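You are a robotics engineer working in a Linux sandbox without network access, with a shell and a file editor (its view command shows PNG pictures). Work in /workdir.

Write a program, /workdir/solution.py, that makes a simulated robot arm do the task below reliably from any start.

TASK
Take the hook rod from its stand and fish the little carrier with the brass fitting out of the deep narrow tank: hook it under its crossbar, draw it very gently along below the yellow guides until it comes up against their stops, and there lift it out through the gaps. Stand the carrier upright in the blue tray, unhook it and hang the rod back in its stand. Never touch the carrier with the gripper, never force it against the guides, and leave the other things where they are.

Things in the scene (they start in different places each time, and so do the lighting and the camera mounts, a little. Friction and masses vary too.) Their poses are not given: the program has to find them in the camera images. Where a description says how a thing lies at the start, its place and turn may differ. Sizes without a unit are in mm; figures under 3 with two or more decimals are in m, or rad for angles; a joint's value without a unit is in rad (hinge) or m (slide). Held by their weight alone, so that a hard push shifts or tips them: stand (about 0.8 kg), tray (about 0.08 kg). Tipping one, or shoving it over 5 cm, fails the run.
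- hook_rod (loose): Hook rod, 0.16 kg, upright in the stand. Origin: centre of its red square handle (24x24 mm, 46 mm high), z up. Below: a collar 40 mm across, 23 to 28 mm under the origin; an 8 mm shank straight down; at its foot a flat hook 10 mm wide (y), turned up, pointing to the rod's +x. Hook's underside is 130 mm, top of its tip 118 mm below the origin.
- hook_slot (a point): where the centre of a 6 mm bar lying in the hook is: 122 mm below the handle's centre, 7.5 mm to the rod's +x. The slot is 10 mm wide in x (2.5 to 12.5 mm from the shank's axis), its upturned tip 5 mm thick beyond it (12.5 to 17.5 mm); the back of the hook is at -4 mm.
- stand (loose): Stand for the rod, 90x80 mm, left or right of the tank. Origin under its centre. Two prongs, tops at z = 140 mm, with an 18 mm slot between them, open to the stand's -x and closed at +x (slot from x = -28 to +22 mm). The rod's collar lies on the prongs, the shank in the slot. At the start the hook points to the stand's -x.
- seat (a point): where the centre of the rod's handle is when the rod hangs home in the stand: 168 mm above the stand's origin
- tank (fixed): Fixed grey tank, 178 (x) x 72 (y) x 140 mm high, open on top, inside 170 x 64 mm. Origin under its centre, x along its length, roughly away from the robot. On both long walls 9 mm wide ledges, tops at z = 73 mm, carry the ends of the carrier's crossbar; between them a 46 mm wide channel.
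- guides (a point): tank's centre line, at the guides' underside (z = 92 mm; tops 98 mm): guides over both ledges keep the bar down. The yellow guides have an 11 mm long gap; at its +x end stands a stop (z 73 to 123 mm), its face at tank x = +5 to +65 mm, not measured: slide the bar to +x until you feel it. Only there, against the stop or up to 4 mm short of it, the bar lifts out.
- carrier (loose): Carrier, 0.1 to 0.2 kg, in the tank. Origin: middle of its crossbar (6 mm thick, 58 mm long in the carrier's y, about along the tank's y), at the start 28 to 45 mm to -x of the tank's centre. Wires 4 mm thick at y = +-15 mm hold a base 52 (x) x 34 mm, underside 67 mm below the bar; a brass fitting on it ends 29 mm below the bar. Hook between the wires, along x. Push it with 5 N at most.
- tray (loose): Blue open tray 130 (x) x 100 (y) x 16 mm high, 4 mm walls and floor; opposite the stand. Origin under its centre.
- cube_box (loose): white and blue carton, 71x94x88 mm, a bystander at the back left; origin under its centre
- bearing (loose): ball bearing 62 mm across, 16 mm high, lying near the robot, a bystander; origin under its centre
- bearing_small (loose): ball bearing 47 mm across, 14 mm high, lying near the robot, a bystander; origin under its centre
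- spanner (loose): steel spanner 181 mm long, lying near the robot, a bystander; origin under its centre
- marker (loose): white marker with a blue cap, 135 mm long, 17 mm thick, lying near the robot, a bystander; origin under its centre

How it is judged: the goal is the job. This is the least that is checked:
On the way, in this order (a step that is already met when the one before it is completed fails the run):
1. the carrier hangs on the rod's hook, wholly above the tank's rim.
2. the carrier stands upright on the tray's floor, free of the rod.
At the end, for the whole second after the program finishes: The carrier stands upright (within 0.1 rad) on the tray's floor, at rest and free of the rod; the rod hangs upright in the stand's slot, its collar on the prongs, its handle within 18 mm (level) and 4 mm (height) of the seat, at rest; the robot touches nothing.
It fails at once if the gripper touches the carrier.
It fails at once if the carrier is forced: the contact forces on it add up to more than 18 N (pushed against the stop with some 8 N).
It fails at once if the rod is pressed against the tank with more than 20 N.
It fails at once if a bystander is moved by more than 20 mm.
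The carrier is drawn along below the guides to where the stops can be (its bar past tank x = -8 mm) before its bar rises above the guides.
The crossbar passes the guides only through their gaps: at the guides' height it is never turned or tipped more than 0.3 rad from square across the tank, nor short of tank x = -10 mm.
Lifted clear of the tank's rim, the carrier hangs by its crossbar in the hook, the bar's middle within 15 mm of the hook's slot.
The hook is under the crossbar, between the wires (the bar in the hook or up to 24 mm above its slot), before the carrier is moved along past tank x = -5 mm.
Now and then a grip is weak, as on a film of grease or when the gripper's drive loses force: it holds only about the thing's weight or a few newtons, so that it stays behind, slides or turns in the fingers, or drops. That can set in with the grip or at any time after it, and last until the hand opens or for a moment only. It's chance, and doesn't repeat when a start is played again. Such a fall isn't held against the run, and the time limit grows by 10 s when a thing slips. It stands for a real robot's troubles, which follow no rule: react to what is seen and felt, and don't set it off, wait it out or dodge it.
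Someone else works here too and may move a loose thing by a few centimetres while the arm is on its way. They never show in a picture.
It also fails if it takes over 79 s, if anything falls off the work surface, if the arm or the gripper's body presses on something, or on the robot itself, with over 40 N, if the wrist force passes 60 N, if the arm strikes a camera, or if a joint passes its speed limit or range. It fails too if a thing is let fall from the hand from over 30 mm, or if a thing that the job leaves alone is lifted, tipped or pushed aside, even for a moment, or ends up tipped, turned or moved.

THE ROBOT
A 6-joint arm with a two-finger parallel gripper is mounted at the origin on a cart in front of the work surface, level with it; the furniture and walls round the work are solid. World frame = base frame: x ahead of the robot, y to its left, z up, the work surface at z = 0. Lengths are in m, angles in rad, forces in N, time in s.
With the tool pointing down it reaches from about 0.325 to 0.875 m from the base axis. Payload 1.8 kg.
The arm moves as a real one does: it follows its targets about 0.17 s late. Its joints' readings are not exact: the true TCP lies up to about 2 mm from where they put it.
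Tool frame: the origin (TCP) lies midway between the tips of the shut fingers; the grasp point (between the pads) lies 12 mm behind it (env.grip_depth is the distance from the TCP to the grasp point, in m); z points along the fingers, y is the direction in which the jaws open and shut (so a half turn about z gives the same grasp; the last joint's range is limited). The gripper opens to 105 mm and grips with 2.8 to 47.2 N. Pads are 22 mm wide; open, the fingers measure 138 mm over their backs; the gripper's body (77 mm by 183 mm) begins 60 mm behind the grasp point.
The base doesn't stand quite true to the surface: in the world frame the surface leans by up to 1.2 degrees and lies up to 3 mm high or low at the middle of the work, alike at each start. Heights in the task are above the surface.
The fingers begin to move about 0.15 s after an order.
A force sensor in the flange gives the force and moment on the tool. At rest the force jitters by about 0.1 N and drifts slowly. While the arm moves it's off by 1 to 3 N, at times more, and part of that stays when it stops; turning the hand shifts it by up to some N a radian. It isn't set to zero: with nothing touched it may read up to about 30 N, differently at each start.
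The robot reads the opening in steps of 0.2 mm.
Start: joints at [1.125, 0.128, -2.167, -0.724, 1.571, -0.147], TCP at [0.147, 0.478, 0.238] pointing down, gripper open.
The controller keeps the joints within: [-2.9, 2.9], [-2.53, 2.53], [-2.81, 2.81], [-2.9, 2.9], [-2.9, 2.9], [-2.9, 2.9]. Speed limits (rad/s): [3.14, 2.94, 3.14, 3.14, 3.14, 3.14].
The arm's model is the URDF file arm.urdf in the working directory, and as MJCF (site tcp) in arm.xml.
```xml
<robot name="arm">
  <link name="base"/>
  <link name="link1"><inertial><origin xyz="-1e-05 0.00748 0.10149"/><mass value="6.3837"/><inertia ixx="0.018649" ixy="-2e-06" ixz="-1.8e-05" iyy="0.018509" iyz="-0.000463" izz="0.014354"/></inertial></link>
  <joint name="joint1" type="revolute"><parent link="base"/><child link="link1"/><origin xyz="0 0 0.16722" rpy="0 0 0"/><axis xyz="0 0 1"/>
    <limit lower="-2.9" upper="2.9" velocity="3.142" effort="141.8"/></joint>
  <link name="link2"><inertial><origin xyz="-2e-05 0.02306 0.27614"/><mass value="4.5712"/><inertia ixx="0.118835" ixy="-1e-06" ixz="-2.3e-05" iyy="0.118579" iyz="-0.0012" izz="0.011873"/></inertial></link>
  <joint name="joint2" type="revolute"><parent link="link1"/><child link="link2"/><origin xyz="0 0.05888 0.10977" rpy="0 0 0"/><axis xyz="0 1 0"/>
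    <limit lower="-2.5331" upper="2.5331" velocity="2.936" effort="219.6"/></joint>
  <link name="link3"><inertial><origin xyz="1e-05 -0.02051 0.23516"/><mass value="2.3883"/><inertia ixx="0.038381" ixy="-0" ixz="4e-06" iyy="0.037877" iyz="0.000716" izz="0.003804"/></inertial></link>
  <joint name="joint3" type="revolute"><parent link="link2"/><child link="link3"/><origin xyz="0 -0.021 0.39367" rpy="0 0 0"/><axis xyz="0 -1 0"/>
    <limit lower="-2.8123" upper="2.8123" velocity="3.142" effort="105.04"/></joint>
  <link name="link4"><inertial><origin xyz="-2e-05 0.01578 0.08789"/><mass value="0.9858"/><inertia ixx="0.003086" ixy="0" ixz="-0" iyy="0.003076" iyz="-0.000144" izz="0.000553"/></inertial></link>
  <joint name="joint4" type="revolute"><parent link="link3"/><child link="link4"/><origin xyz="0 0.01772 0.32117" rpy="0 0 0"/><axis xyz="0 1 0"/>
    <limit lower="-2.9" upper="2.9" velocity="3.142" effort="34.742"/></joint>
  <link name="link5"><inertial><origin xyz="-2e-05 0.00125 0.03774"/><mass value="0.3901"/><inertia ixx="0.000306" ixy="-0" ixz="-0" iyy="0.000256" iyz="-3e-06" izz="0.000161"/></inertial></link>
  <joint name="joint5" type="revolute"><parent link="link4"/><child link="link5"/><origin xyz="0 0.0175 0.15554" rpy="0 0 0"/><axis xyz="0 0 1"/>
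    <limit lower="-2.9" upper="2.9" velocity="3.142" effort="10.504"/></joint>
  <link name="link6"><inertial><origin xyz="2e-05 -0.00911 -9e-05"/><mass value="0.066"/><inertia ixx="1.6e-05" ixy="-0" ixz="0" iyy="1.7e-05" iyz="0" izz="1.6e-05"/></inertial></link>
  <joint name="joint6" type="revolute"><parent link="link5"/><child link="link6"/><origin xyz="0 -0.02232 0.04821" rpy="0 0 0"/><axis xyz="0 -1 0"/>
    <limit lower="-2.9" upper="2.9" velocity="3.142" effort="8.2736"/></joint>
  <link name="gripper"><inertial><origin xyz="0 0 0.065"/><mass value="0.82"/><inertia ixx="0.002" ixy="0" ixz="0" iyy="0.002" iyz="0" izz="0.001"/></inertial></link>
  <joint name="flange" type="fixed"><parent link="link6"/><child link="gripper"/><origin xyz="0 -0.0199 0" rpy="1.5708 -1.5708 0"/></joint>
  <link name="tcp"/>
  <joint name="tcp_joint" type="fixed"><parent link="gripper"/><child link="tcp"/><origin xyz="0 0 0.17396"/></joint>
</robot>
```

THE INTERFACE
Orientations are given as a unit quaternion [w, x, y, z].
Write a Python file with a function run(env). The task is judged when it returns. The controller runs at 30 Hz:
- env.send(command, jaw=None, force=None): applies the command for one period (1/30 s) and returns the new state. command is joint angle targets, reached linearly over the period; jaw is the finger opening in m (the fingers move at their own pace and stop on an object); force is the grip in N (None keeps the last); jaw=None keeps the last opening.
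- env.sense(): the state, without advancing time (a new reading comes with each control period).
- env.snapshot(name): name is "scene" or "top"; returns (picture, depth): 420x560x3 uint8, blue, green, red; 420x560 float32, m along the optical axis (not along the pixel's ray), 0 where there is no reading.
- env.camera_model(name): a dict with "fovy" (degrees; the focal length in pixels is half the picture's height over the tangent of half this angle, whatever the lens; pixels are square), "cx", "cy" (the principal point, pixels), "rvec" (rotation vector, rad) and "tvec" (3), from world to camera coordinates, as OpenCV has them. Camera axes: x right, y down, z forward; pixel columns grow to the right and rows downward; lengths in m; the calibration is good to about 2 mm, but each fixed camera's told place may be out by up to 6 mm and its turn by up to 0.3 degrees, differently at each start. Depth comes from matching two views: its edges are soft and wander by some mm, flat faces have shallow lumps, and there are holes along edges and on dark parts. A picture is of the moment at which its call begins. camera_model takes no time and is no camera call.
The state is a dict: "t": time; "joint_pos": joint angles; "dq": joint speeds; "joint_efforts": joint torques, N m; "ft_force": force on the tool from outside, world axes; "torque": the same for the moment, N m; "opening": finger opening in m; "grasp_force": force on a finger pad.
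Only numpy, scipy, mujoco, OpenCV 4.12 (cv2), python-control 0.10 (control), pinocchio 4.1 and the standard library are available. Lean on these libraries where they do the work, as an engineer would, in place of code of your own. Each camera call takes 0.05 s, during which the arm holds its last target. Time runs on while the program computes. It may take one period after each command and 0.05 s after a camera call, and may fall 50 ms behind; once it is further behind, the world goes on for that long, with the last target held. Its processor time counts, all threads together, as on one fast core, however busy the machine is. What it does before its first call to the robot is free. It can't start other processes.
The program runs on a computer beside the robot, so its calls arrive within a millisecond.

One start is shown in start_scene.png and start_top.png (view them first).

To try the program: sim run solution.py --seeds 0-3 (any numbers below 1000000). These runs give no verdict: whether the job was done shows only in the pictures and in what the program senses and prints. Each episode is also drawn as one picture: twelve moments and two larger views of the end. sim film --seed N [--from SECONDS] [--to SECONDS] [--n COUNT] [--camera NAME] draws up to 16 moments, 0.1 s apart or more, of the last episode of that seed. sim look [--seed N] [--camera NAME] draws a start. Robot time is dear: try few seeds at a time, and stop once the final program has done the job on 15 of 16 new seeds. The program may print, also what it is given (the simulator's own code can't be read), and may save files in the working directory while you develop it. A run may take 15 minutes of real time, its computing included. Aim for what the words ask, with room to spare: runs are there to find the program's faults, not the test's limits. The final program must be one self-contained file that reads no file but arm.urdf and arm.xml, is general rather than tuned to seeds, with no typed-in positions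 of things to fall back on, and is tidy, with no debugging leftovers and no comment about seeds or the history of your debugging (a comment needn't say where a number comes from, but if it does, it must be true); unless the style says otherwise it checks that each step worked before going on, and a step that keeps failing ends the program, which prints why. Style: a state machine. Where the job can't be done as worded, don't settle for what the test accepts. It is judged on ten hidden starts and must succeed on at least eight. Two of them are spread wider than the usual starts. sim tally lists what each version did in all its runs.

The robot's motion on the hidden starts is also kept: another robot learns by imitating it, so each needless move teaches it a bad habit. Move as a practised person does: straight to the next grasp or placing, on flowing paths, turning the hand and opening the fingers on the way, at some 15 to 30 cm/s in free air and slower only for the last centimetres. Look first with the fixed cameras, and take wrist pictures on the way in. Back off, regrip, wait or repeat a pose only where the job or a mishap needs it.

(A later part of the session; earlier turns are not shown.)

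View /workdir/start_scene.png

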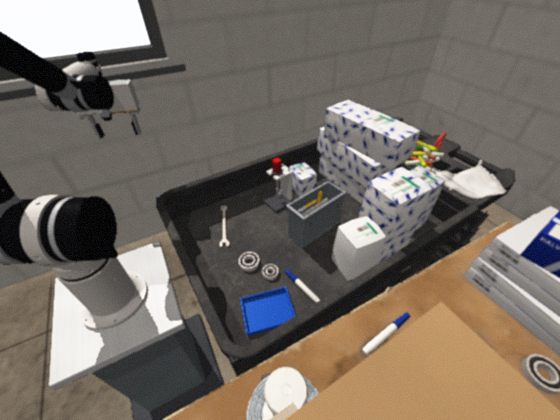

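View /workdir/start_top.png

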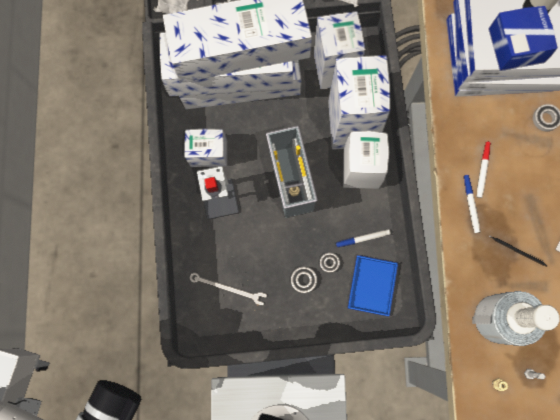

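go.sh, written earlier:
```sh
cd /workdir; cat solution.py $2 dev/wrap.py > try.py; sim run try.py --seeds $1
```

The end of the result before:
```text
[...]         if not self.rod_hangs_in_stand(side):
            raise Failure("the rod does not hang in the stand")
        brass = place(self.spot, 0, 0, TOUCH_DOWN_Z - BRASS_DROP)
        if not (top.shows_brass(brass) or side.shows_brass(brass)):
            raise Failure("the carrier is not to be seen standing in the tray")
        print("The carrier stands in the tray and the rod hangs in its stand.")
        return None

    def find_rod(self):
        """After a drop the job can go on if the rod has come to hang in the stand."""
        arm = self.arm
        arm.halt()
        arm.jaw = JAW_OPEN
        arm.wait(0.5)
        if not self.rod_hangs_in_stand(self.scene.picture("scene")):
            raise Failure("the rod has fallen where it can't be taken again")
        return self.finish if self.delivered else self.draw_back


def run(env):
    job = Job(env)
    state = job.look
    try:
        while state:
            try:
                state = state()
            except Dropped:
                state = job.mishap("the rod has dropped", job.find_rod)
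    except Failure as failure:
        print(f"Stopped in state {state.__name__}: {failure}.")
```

```bash
cd /workdir/dev; sed -n 1,80p inj.py; sh go.sh 1,2 dev/inj.py 2>&1 | tail -60
```

```text

# dev-only fault injection: (state, delay, periods the jaws are slack; 999 = until the program opens)
_PLAN={20246:('take_rod',0,999),26847:('draw',.9,999),15408:('to_tank',.5,1),24696:('draw',.3,2),24074:('unhook',1.2,1),24388:('belief',0,0)}
class _Inj:
    def __init__(s,env):
        s.env=env;s.grip_depth=env.grip_depth;s.plan=_PLAN[int(abs(env.camera_model('top')['tvec'][0])*1e6)];s.t0=None;s.n=0;s.snapshot=env.snapshot;s.sense=env.sense;s.camera_model=env.camera_model
    def note(s,l,x=None):
        s.env.note(l,x)
        if l==s.plan[0] and s.t0 is None: s.t0=s.env.sense()['t']+s.plan[1]
    def send(s,q,jaw=None,force=None):
        on=s.t0 is not None and s.env.sense()['t']>=s.t0 and s.n<s.plan[2]
        if on and jaw>.02: s.n=9999;on=False
        if on: s.n+=1;jaw=.0255
        r=dict(s.env.send(q,jaw=jaw,force=force))
        if 0<s.n<9999 and r['opening']>.022 and (s.n<s.plan[2] or s.env.sense()['t']<s.t0+.6): r['grasp_force']=40.
        return r
_r0=run
def run(env): _r0(_Inj(env))
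def _shift(job,d):
    job.scene.stand=job.scene.stand+d;job.scene.rod=job.scene.rod+d
_lk=Job.look;_es=Job.unhook
def look(self):
    r=_lk(self)
    if self.arm.env.plan[0]=='belief': _shift(self,np.array([.015,.025,0]))
    return r
def unhook(self):
    r=_es(self)
    if self.arm.env.plan[0]=='belief': self.view.b[:]=self.view.g[:]=self.view.r[:]=0;self.view.height[:]=0;_shift(self,np.array([-.015,.025,0]))
    return r
Job.look=look;Job.unhook=unhook
seed 1: ran (24.63 s, 0.1 s of it while the program computed)
  peaks (forces smoothed over 0.04 s; joint_speed as a share of its limit): {'wrist_N': 5.25, 'joint_speed': 0.4}
  printed:
    9.7 s: the rod slips under the carrier's weight
    tank [ 0.6204  0.0611 -0.2188] stand [ 0.5239 -0.1049  0.32  ] tray [ 0.4378  0.123  -0.075 ] bar -0.039 stop 0.031 side 1 felt +1.2 weight 1.7
    The carrier stands in the tray and the rod hangs in its stand.
    log 26847
    4.2:2/-2(15) 4.7:0/-2(15) 6.7:2/-1(15) 8.9:2/-1(15) 9.6:2/-20(15) 9.9:-1/-30(-3) 11.7:1/-2(15) 13.9:0/-3(15) 15.9:2/-2(15) 17.5:2/-2(15) 18.4:2/-1(15) 19.3:1/-2(15) 20.8:-1/-2(15) 21.3:-1/-1(15)
    guards straddle 0.1/0.3 take_rod 0.1/0.4 hook 0.2/0.4 draw 0.2/0.6 slipped_in_tank 0.0/0.2 lift_out 0.3/0.3 set_down 0.2/0.5 enter_slot 0.1/0.1 seat_rod 0.0/0.1
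seed 2: ran (29.93 s)
  peaks (forces smoothed over 0.04 s; joint_speed as a share of its limit): {'wrist_N': 4.63, 'joint_speed': 0.41}; upsets: ['tray was moved 19 mm at 23.1 s']
  printed:
    6.1 s: the rod slips on the way
    tank [ 0.6186 -0.0118  0.2875] stand [ 0.5274  0.1548 -0.28  ] tray [ 0.4303 -0.1187 -0.3   ] bar -0.036 stop 0.047 side 1 felt -0.4 weight 1.5
    The carrier stands in the tray and the rod hangs in its stand.
    log 15408
    3.5:1/0(15) 4.0:1/-1(15) 6.0:-2/-10(15) 6.2:-1/-12(5) 7.6:-1/-10(5) 8.1:-2/-11(5) 11.2:1/0(15) 11.7:1/-1(15) 13.8:-1/-1(15) 16.0:-2/-1(15) 19.0:-3/-1(15) 21.0:-2/-2(15) 22.8:0/-1(15) 23.6:0/-1(15) 24.6:1/-2(15) 26.1:1/0(15) 26.6:0/-1(15)
    guards straddle 0.1/0.3 take_rod 0.1/0.5 leave_tank 0.1/0.6 enter_slot 0.1/0.3 seat_rod 0.0/0.1 hook 0.2/0.2 draw 0.1/0.4 lift_out 0.3/0.2 set_down 0.0/0.4
seed 1 drawn, picture: /workdir/pics/film_78_1.png
seed 2 drawn, picture: /workdir/pics/film_78_2.png
2 run
```

```bash
cd /workdir; sim run solution.py --seeds 200-207
```

```text
seed 200: ran (22.02 s, 0.07 s of it while the program computed)
  peaks (forces smoothed over 0.04 s; joint_speed as a share of its limit): {'wrist_N': 4.38, 'joint_speed': 0.33}
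  printed:
    The carrier stands in the tray and the rod hangs in its stand.
seed 201: ran (22.07 s, 0.05 s of it while the program computed)
  peaks (forces smoothed over 0.04 s; joint_speed as a share of its limit): {'wrist_N': 4.67, 'joint_speed': 0.39}
  printed:
    The carrier stands in the tray and the rod hangs in its stand.
seed 202: ran (21.51 s, 0.09 s of it while the program computed)
  peaks (forces smoothed over 0.04 s; joint_speed as a share of its limit): {'wrist_N': 4.37, 'joint_speed': 0.34}
  printed:
    The carrier stands in the tray and the rod hangs in its stand.
seed 203: ran (21.35 s)
  peaks (forces smoothed over 0.04 s; joint_speed as a share of its limit): {'wrist_N': 4.9, 'joint_speed': 0.43}; upsets: ['tray was moved 23 mm at 14.9 s']
  printed:
    The carrier stands in the tray and the rod hangs in its stand.
seed 204: ran (22.27 s, 0.08 s of it while the program computed)
  peaks (forces smoothed over 0.04 s; joint_speed as a share of its limit): {'wrist_N': 19.15, 'joint_speed': 0.35}
  printed:
    The carrier stands in the tray and the rod hangs in its stand.
seed 205: ran (20.79 s, 0.11 s of it while the program computed)
  peaks (forces smoothed over 0.04 s; joint_speed as a share of its limit): {'wrist_N': 4.37, 'joint_speed': 0.41}; upsets: ['tray was moved 21 mm at 6.6 s']
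  printed:
    The carrier stands in the tray and the rod hangs in its stand.
seed 206: ran (21.95 s, 0.07 s of it while the program computed)
  peaks (forces smoothed over 0.04 s; joint_speed as a share of its limit): {'wrist_N': 4.68, 'joint_speed': 0.35}; upsets: ['tray was moved 22 mm at 14.8 s']
  printed:
    The carrier stands in the tray and the rod hangs in its stand.
seed 207: ran (22.88 s, 0.07 s of it while the program computed)
  peaks (forces smoothed over 0.04 s; joint_speed as a share of its limit): {'wrist_N': 4.51, 'joint_speed': 0.35}; upsets: ['tray was moved 16 mm at 15.3 s']
  printed:
    The carrier stands in the tray and the rod hangs in its stand.
seed 200 drawn, picture: /workdir/pics/film_86_200.png
seed 201 drawn, picture: /workdir/pics/film_86_201.png
seed 202 drawn, picture: /workdir/pics/film_86_202.png
seed 203 drawn, picture: /workdir/pics/film_86_203.png
seed 204 drawn, picture: /workdir/pics/film_86_204.png
seed 205 drawn, picture: /workdir/pics/film_86_205.png
seed 206 drawn, picture: /workdir/pics/film_86_206.png
seed 207 drawn, picture: /workdir/pics/film_86_207.png
8 run
```

View /workdir/pics/film_86_204.png

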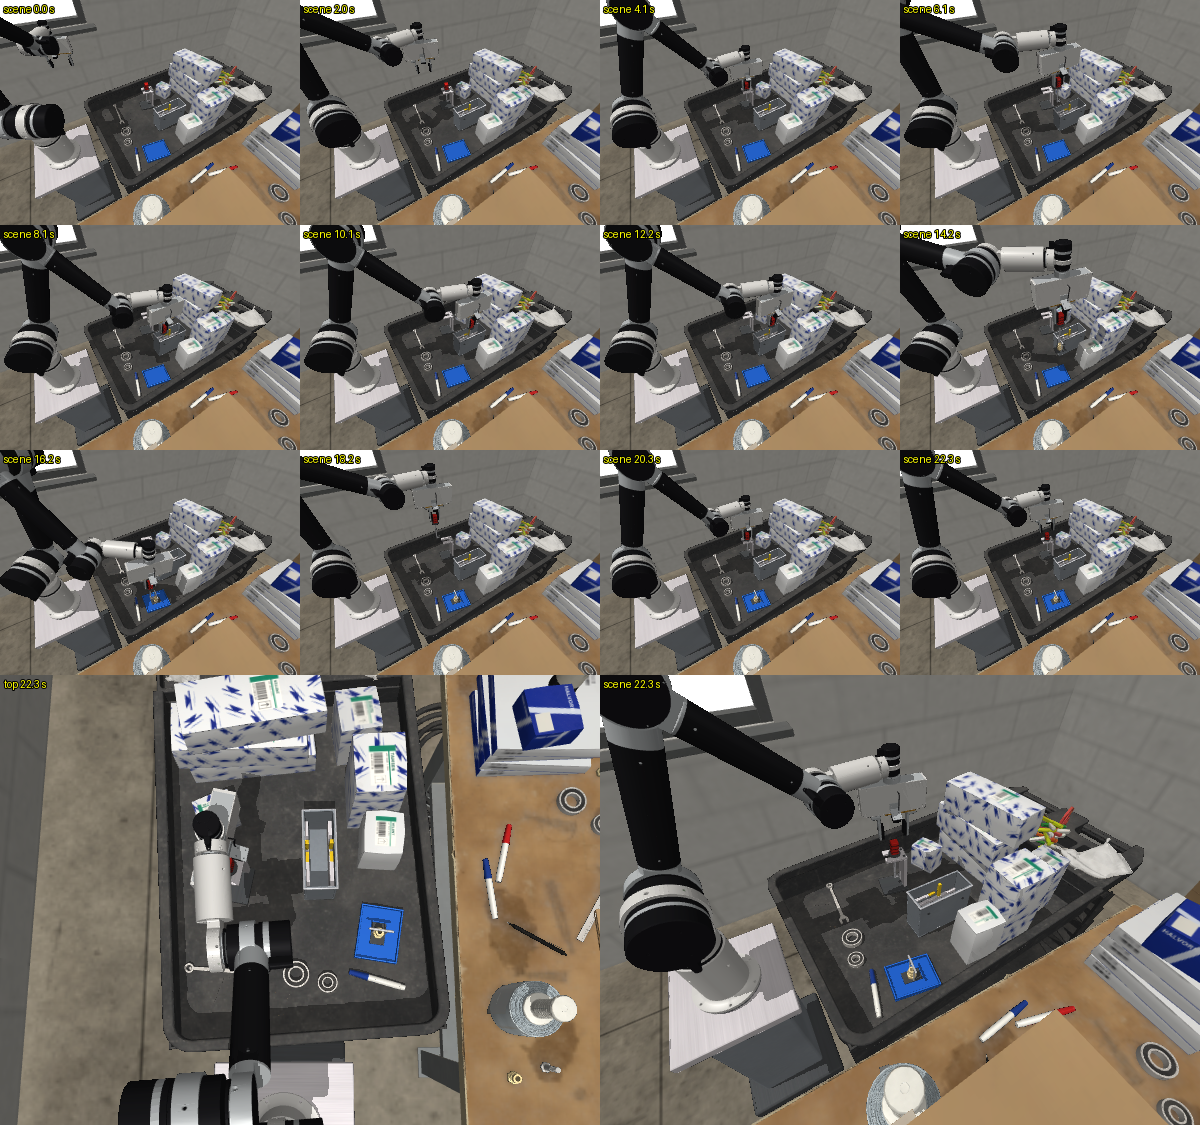

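```bash
cd /workdir; sim film --seed 204 --from 18.8 --to 22 --n 16 --camera scene; sim film --seed 204 --from 3.5 --to 6.5 --n 16 --camera scene; sim film --seed 204 --from 6.5 --to 14 --n 16 --camera scene
```

```text
picture: /workdir/pics/part_6_204.png
picture: /workdir/pics/part_7_204.png
picture: /workdir/pics/part_8_204.png
```

View /workdir/pics/part_6_204.png

```bash
cd /workdir/dev; cat go.sh; cat pl.py; sim film --seed 204 --from 14 --to 19 --n 16 --camera scene;  sh go.sh 204
```

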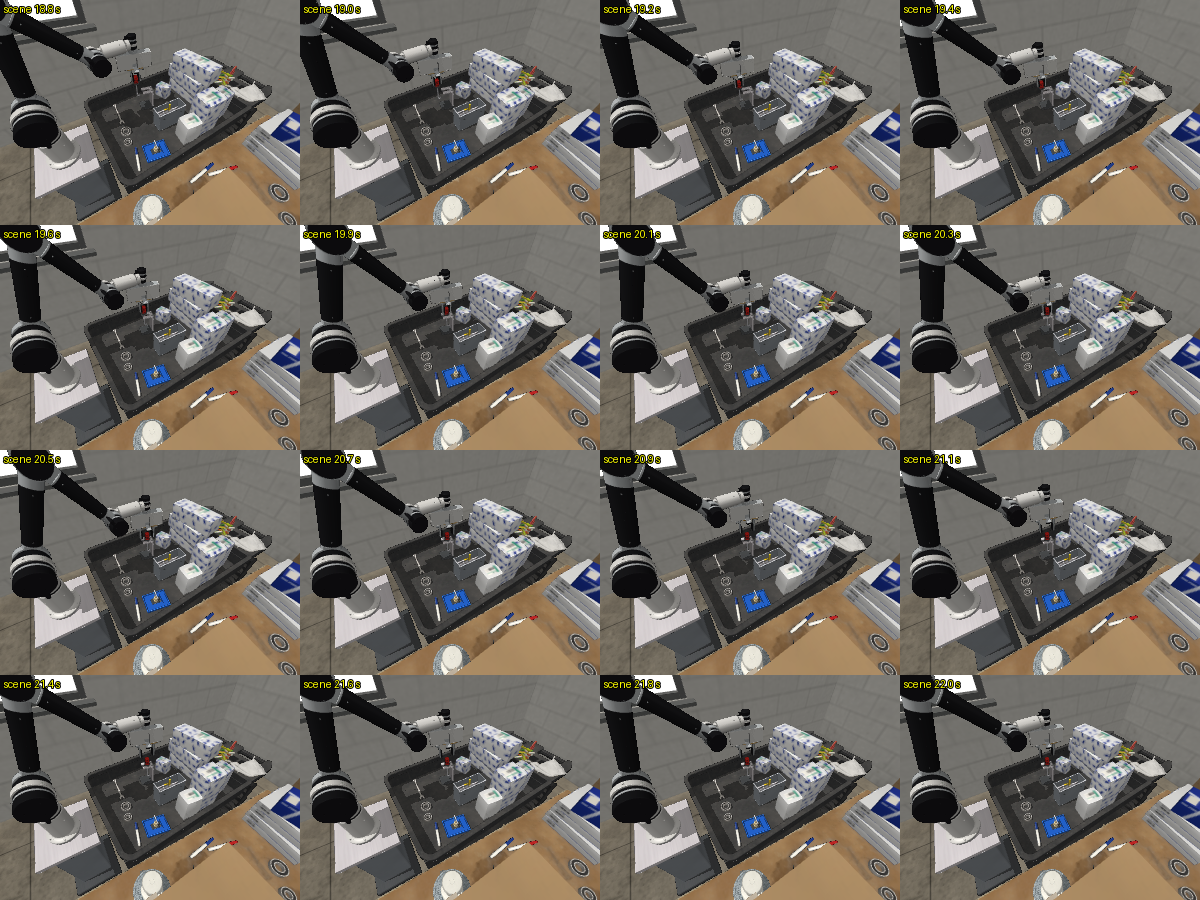

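```text
cd /workdir; cat solution.py $2 dev/wrap.py > try.py; sim run try.py --seeds $1
import sys,pickle,numpy as np,mujoco
import matplotlib; matplotlib.use('Agg'); import matplotlib.pyplot as plt
m=mujoco.MjModel.from_xml_path('../arm.xml');D=mujoco.MjData(m)
def fk(q):
    D.qpos[:]=q;mujoco.mj_kinematics(m,D);return D.site_xpos[0].copy()
if __name__=='__main__':
  ks=[a for a in sys.argv[1:] if ':' not in a]; rg=[a for a in sys.argv[1:] if ':' in a]
  fig,ax=plt.subplots(5,len(ks),figsize=(20,14),sharex='col',squeeze=False)
  for c,k in enumerate(ks):
    L=pickle.load(open(f'log_{k}.pkl','rb'));S=L['states']
    if rg: a,b=map(float,rg[0].split(':')); S=[s for s in S if a<=s['t']<=b]
    g=lambda n:np.array([s[n] for s in S]);t=g('t')
    p=np.array([fk(q) for q in g('joint_pos')]);pc=np.array([fk(q) for q in g('cmd')])
    ax[0,c].plot(t,p-p[0]);ax[0,c].plot(t,pc-p[0],':')
    ax[1,c].plot(t,g('ft_force')-g('ft_force')[0]);ax[2,c].plot(t,g('torque')-g('torque')[0])
    ax[3,c].plot(t,g('opening')*1e3);ax[3,c].plot(t,g('grasp_force'))
    ax[4,c].plot(t[1:],np.linalg.norm(np.diff(p,axis=0),axis=1)/np.diff(t))
    for tt,l,_ in L['notes']:
        if t[0]<=tt<=t[-1]:
            for a in ax[:,c]: a.axvline(tt,c='k',lw=.4)
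            ax[3,c].text(tt,45,l,rotation=90)
    for a in ax[:,c]:a.grid(axis='y')
  plt.tight_layout();plt.savefig('t.png',dpi=90)
picture: /workdir/dev/pics/part_0_204.png
seed 204: ran (22.29 s, 0.07 s of it while the program computed)
  peaks (forces smoothed over 0.04 s; joint_speed as a share of its limit): {'wrist_N': 4.9, 'joint_speed': 0.35}
  printed:
    tank [ 0.6208 -0.0871  0.0375] stand [ 0.5714  0.1143 -0.2   ] tray [ 0.4492 -0.2266 -0.15  ] bar -0.035 stop 0.016 side 1 felt +2.7 weight 1.7
    The carrier stands in the tray and the rod hangs in its stand.
    log 39317
    3.7:6/1(15) 4.2:1/1(15) 6.3:-4/1(15) 8.5:-3/3(15) 11.2:-4/2(15) 13.1:-4/1(15) 14.8:-4/3(15) 15.7:-3/4(15) 16.6:-3/3(15) 18.4:0/0(15) 18.9:-1/0(15)
    guards straddle 0.1/0.1 take_rod 0.1/0.4 hook 0.2/0.2 draw 0.2/0.4 lift_out 0.4/0.3 set_down 0.2/0.2 enter_slot 0.1/0.2 seat_rod 0.1/0.1
seed 204 drawn, picture: /workdir/pics/film_87_204.png
1 run
```

```bash
cd /workdir; sim film --seed 204 --from 18.8 --to 22 --n 16 --camera scene; sim film --seed 204 --from 3.5 --to 6.5 --n 16 --camera scene; sim film --seed 204 --from 6.5 --to 14 --n 16 --camera scene; sim film --seed 204 --from 14 --to 19 --n 16 --camera scene; ls -t pics | head
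```

```text
picture: /workdir/pics/part_9_204.png
picture: /workdir/pics/part_10_204.png
picture: /workdir/pics/part_11_204.png
picture: /workdir/pics/part_12_204.png
part_12_204.png
part_11_204.png
part_10_204.png
part_9_204.png
film_87_204.png
part_8_204.png
part_7_204.png
part_6_204.png
film_86_207.png
film_86_206.png
```

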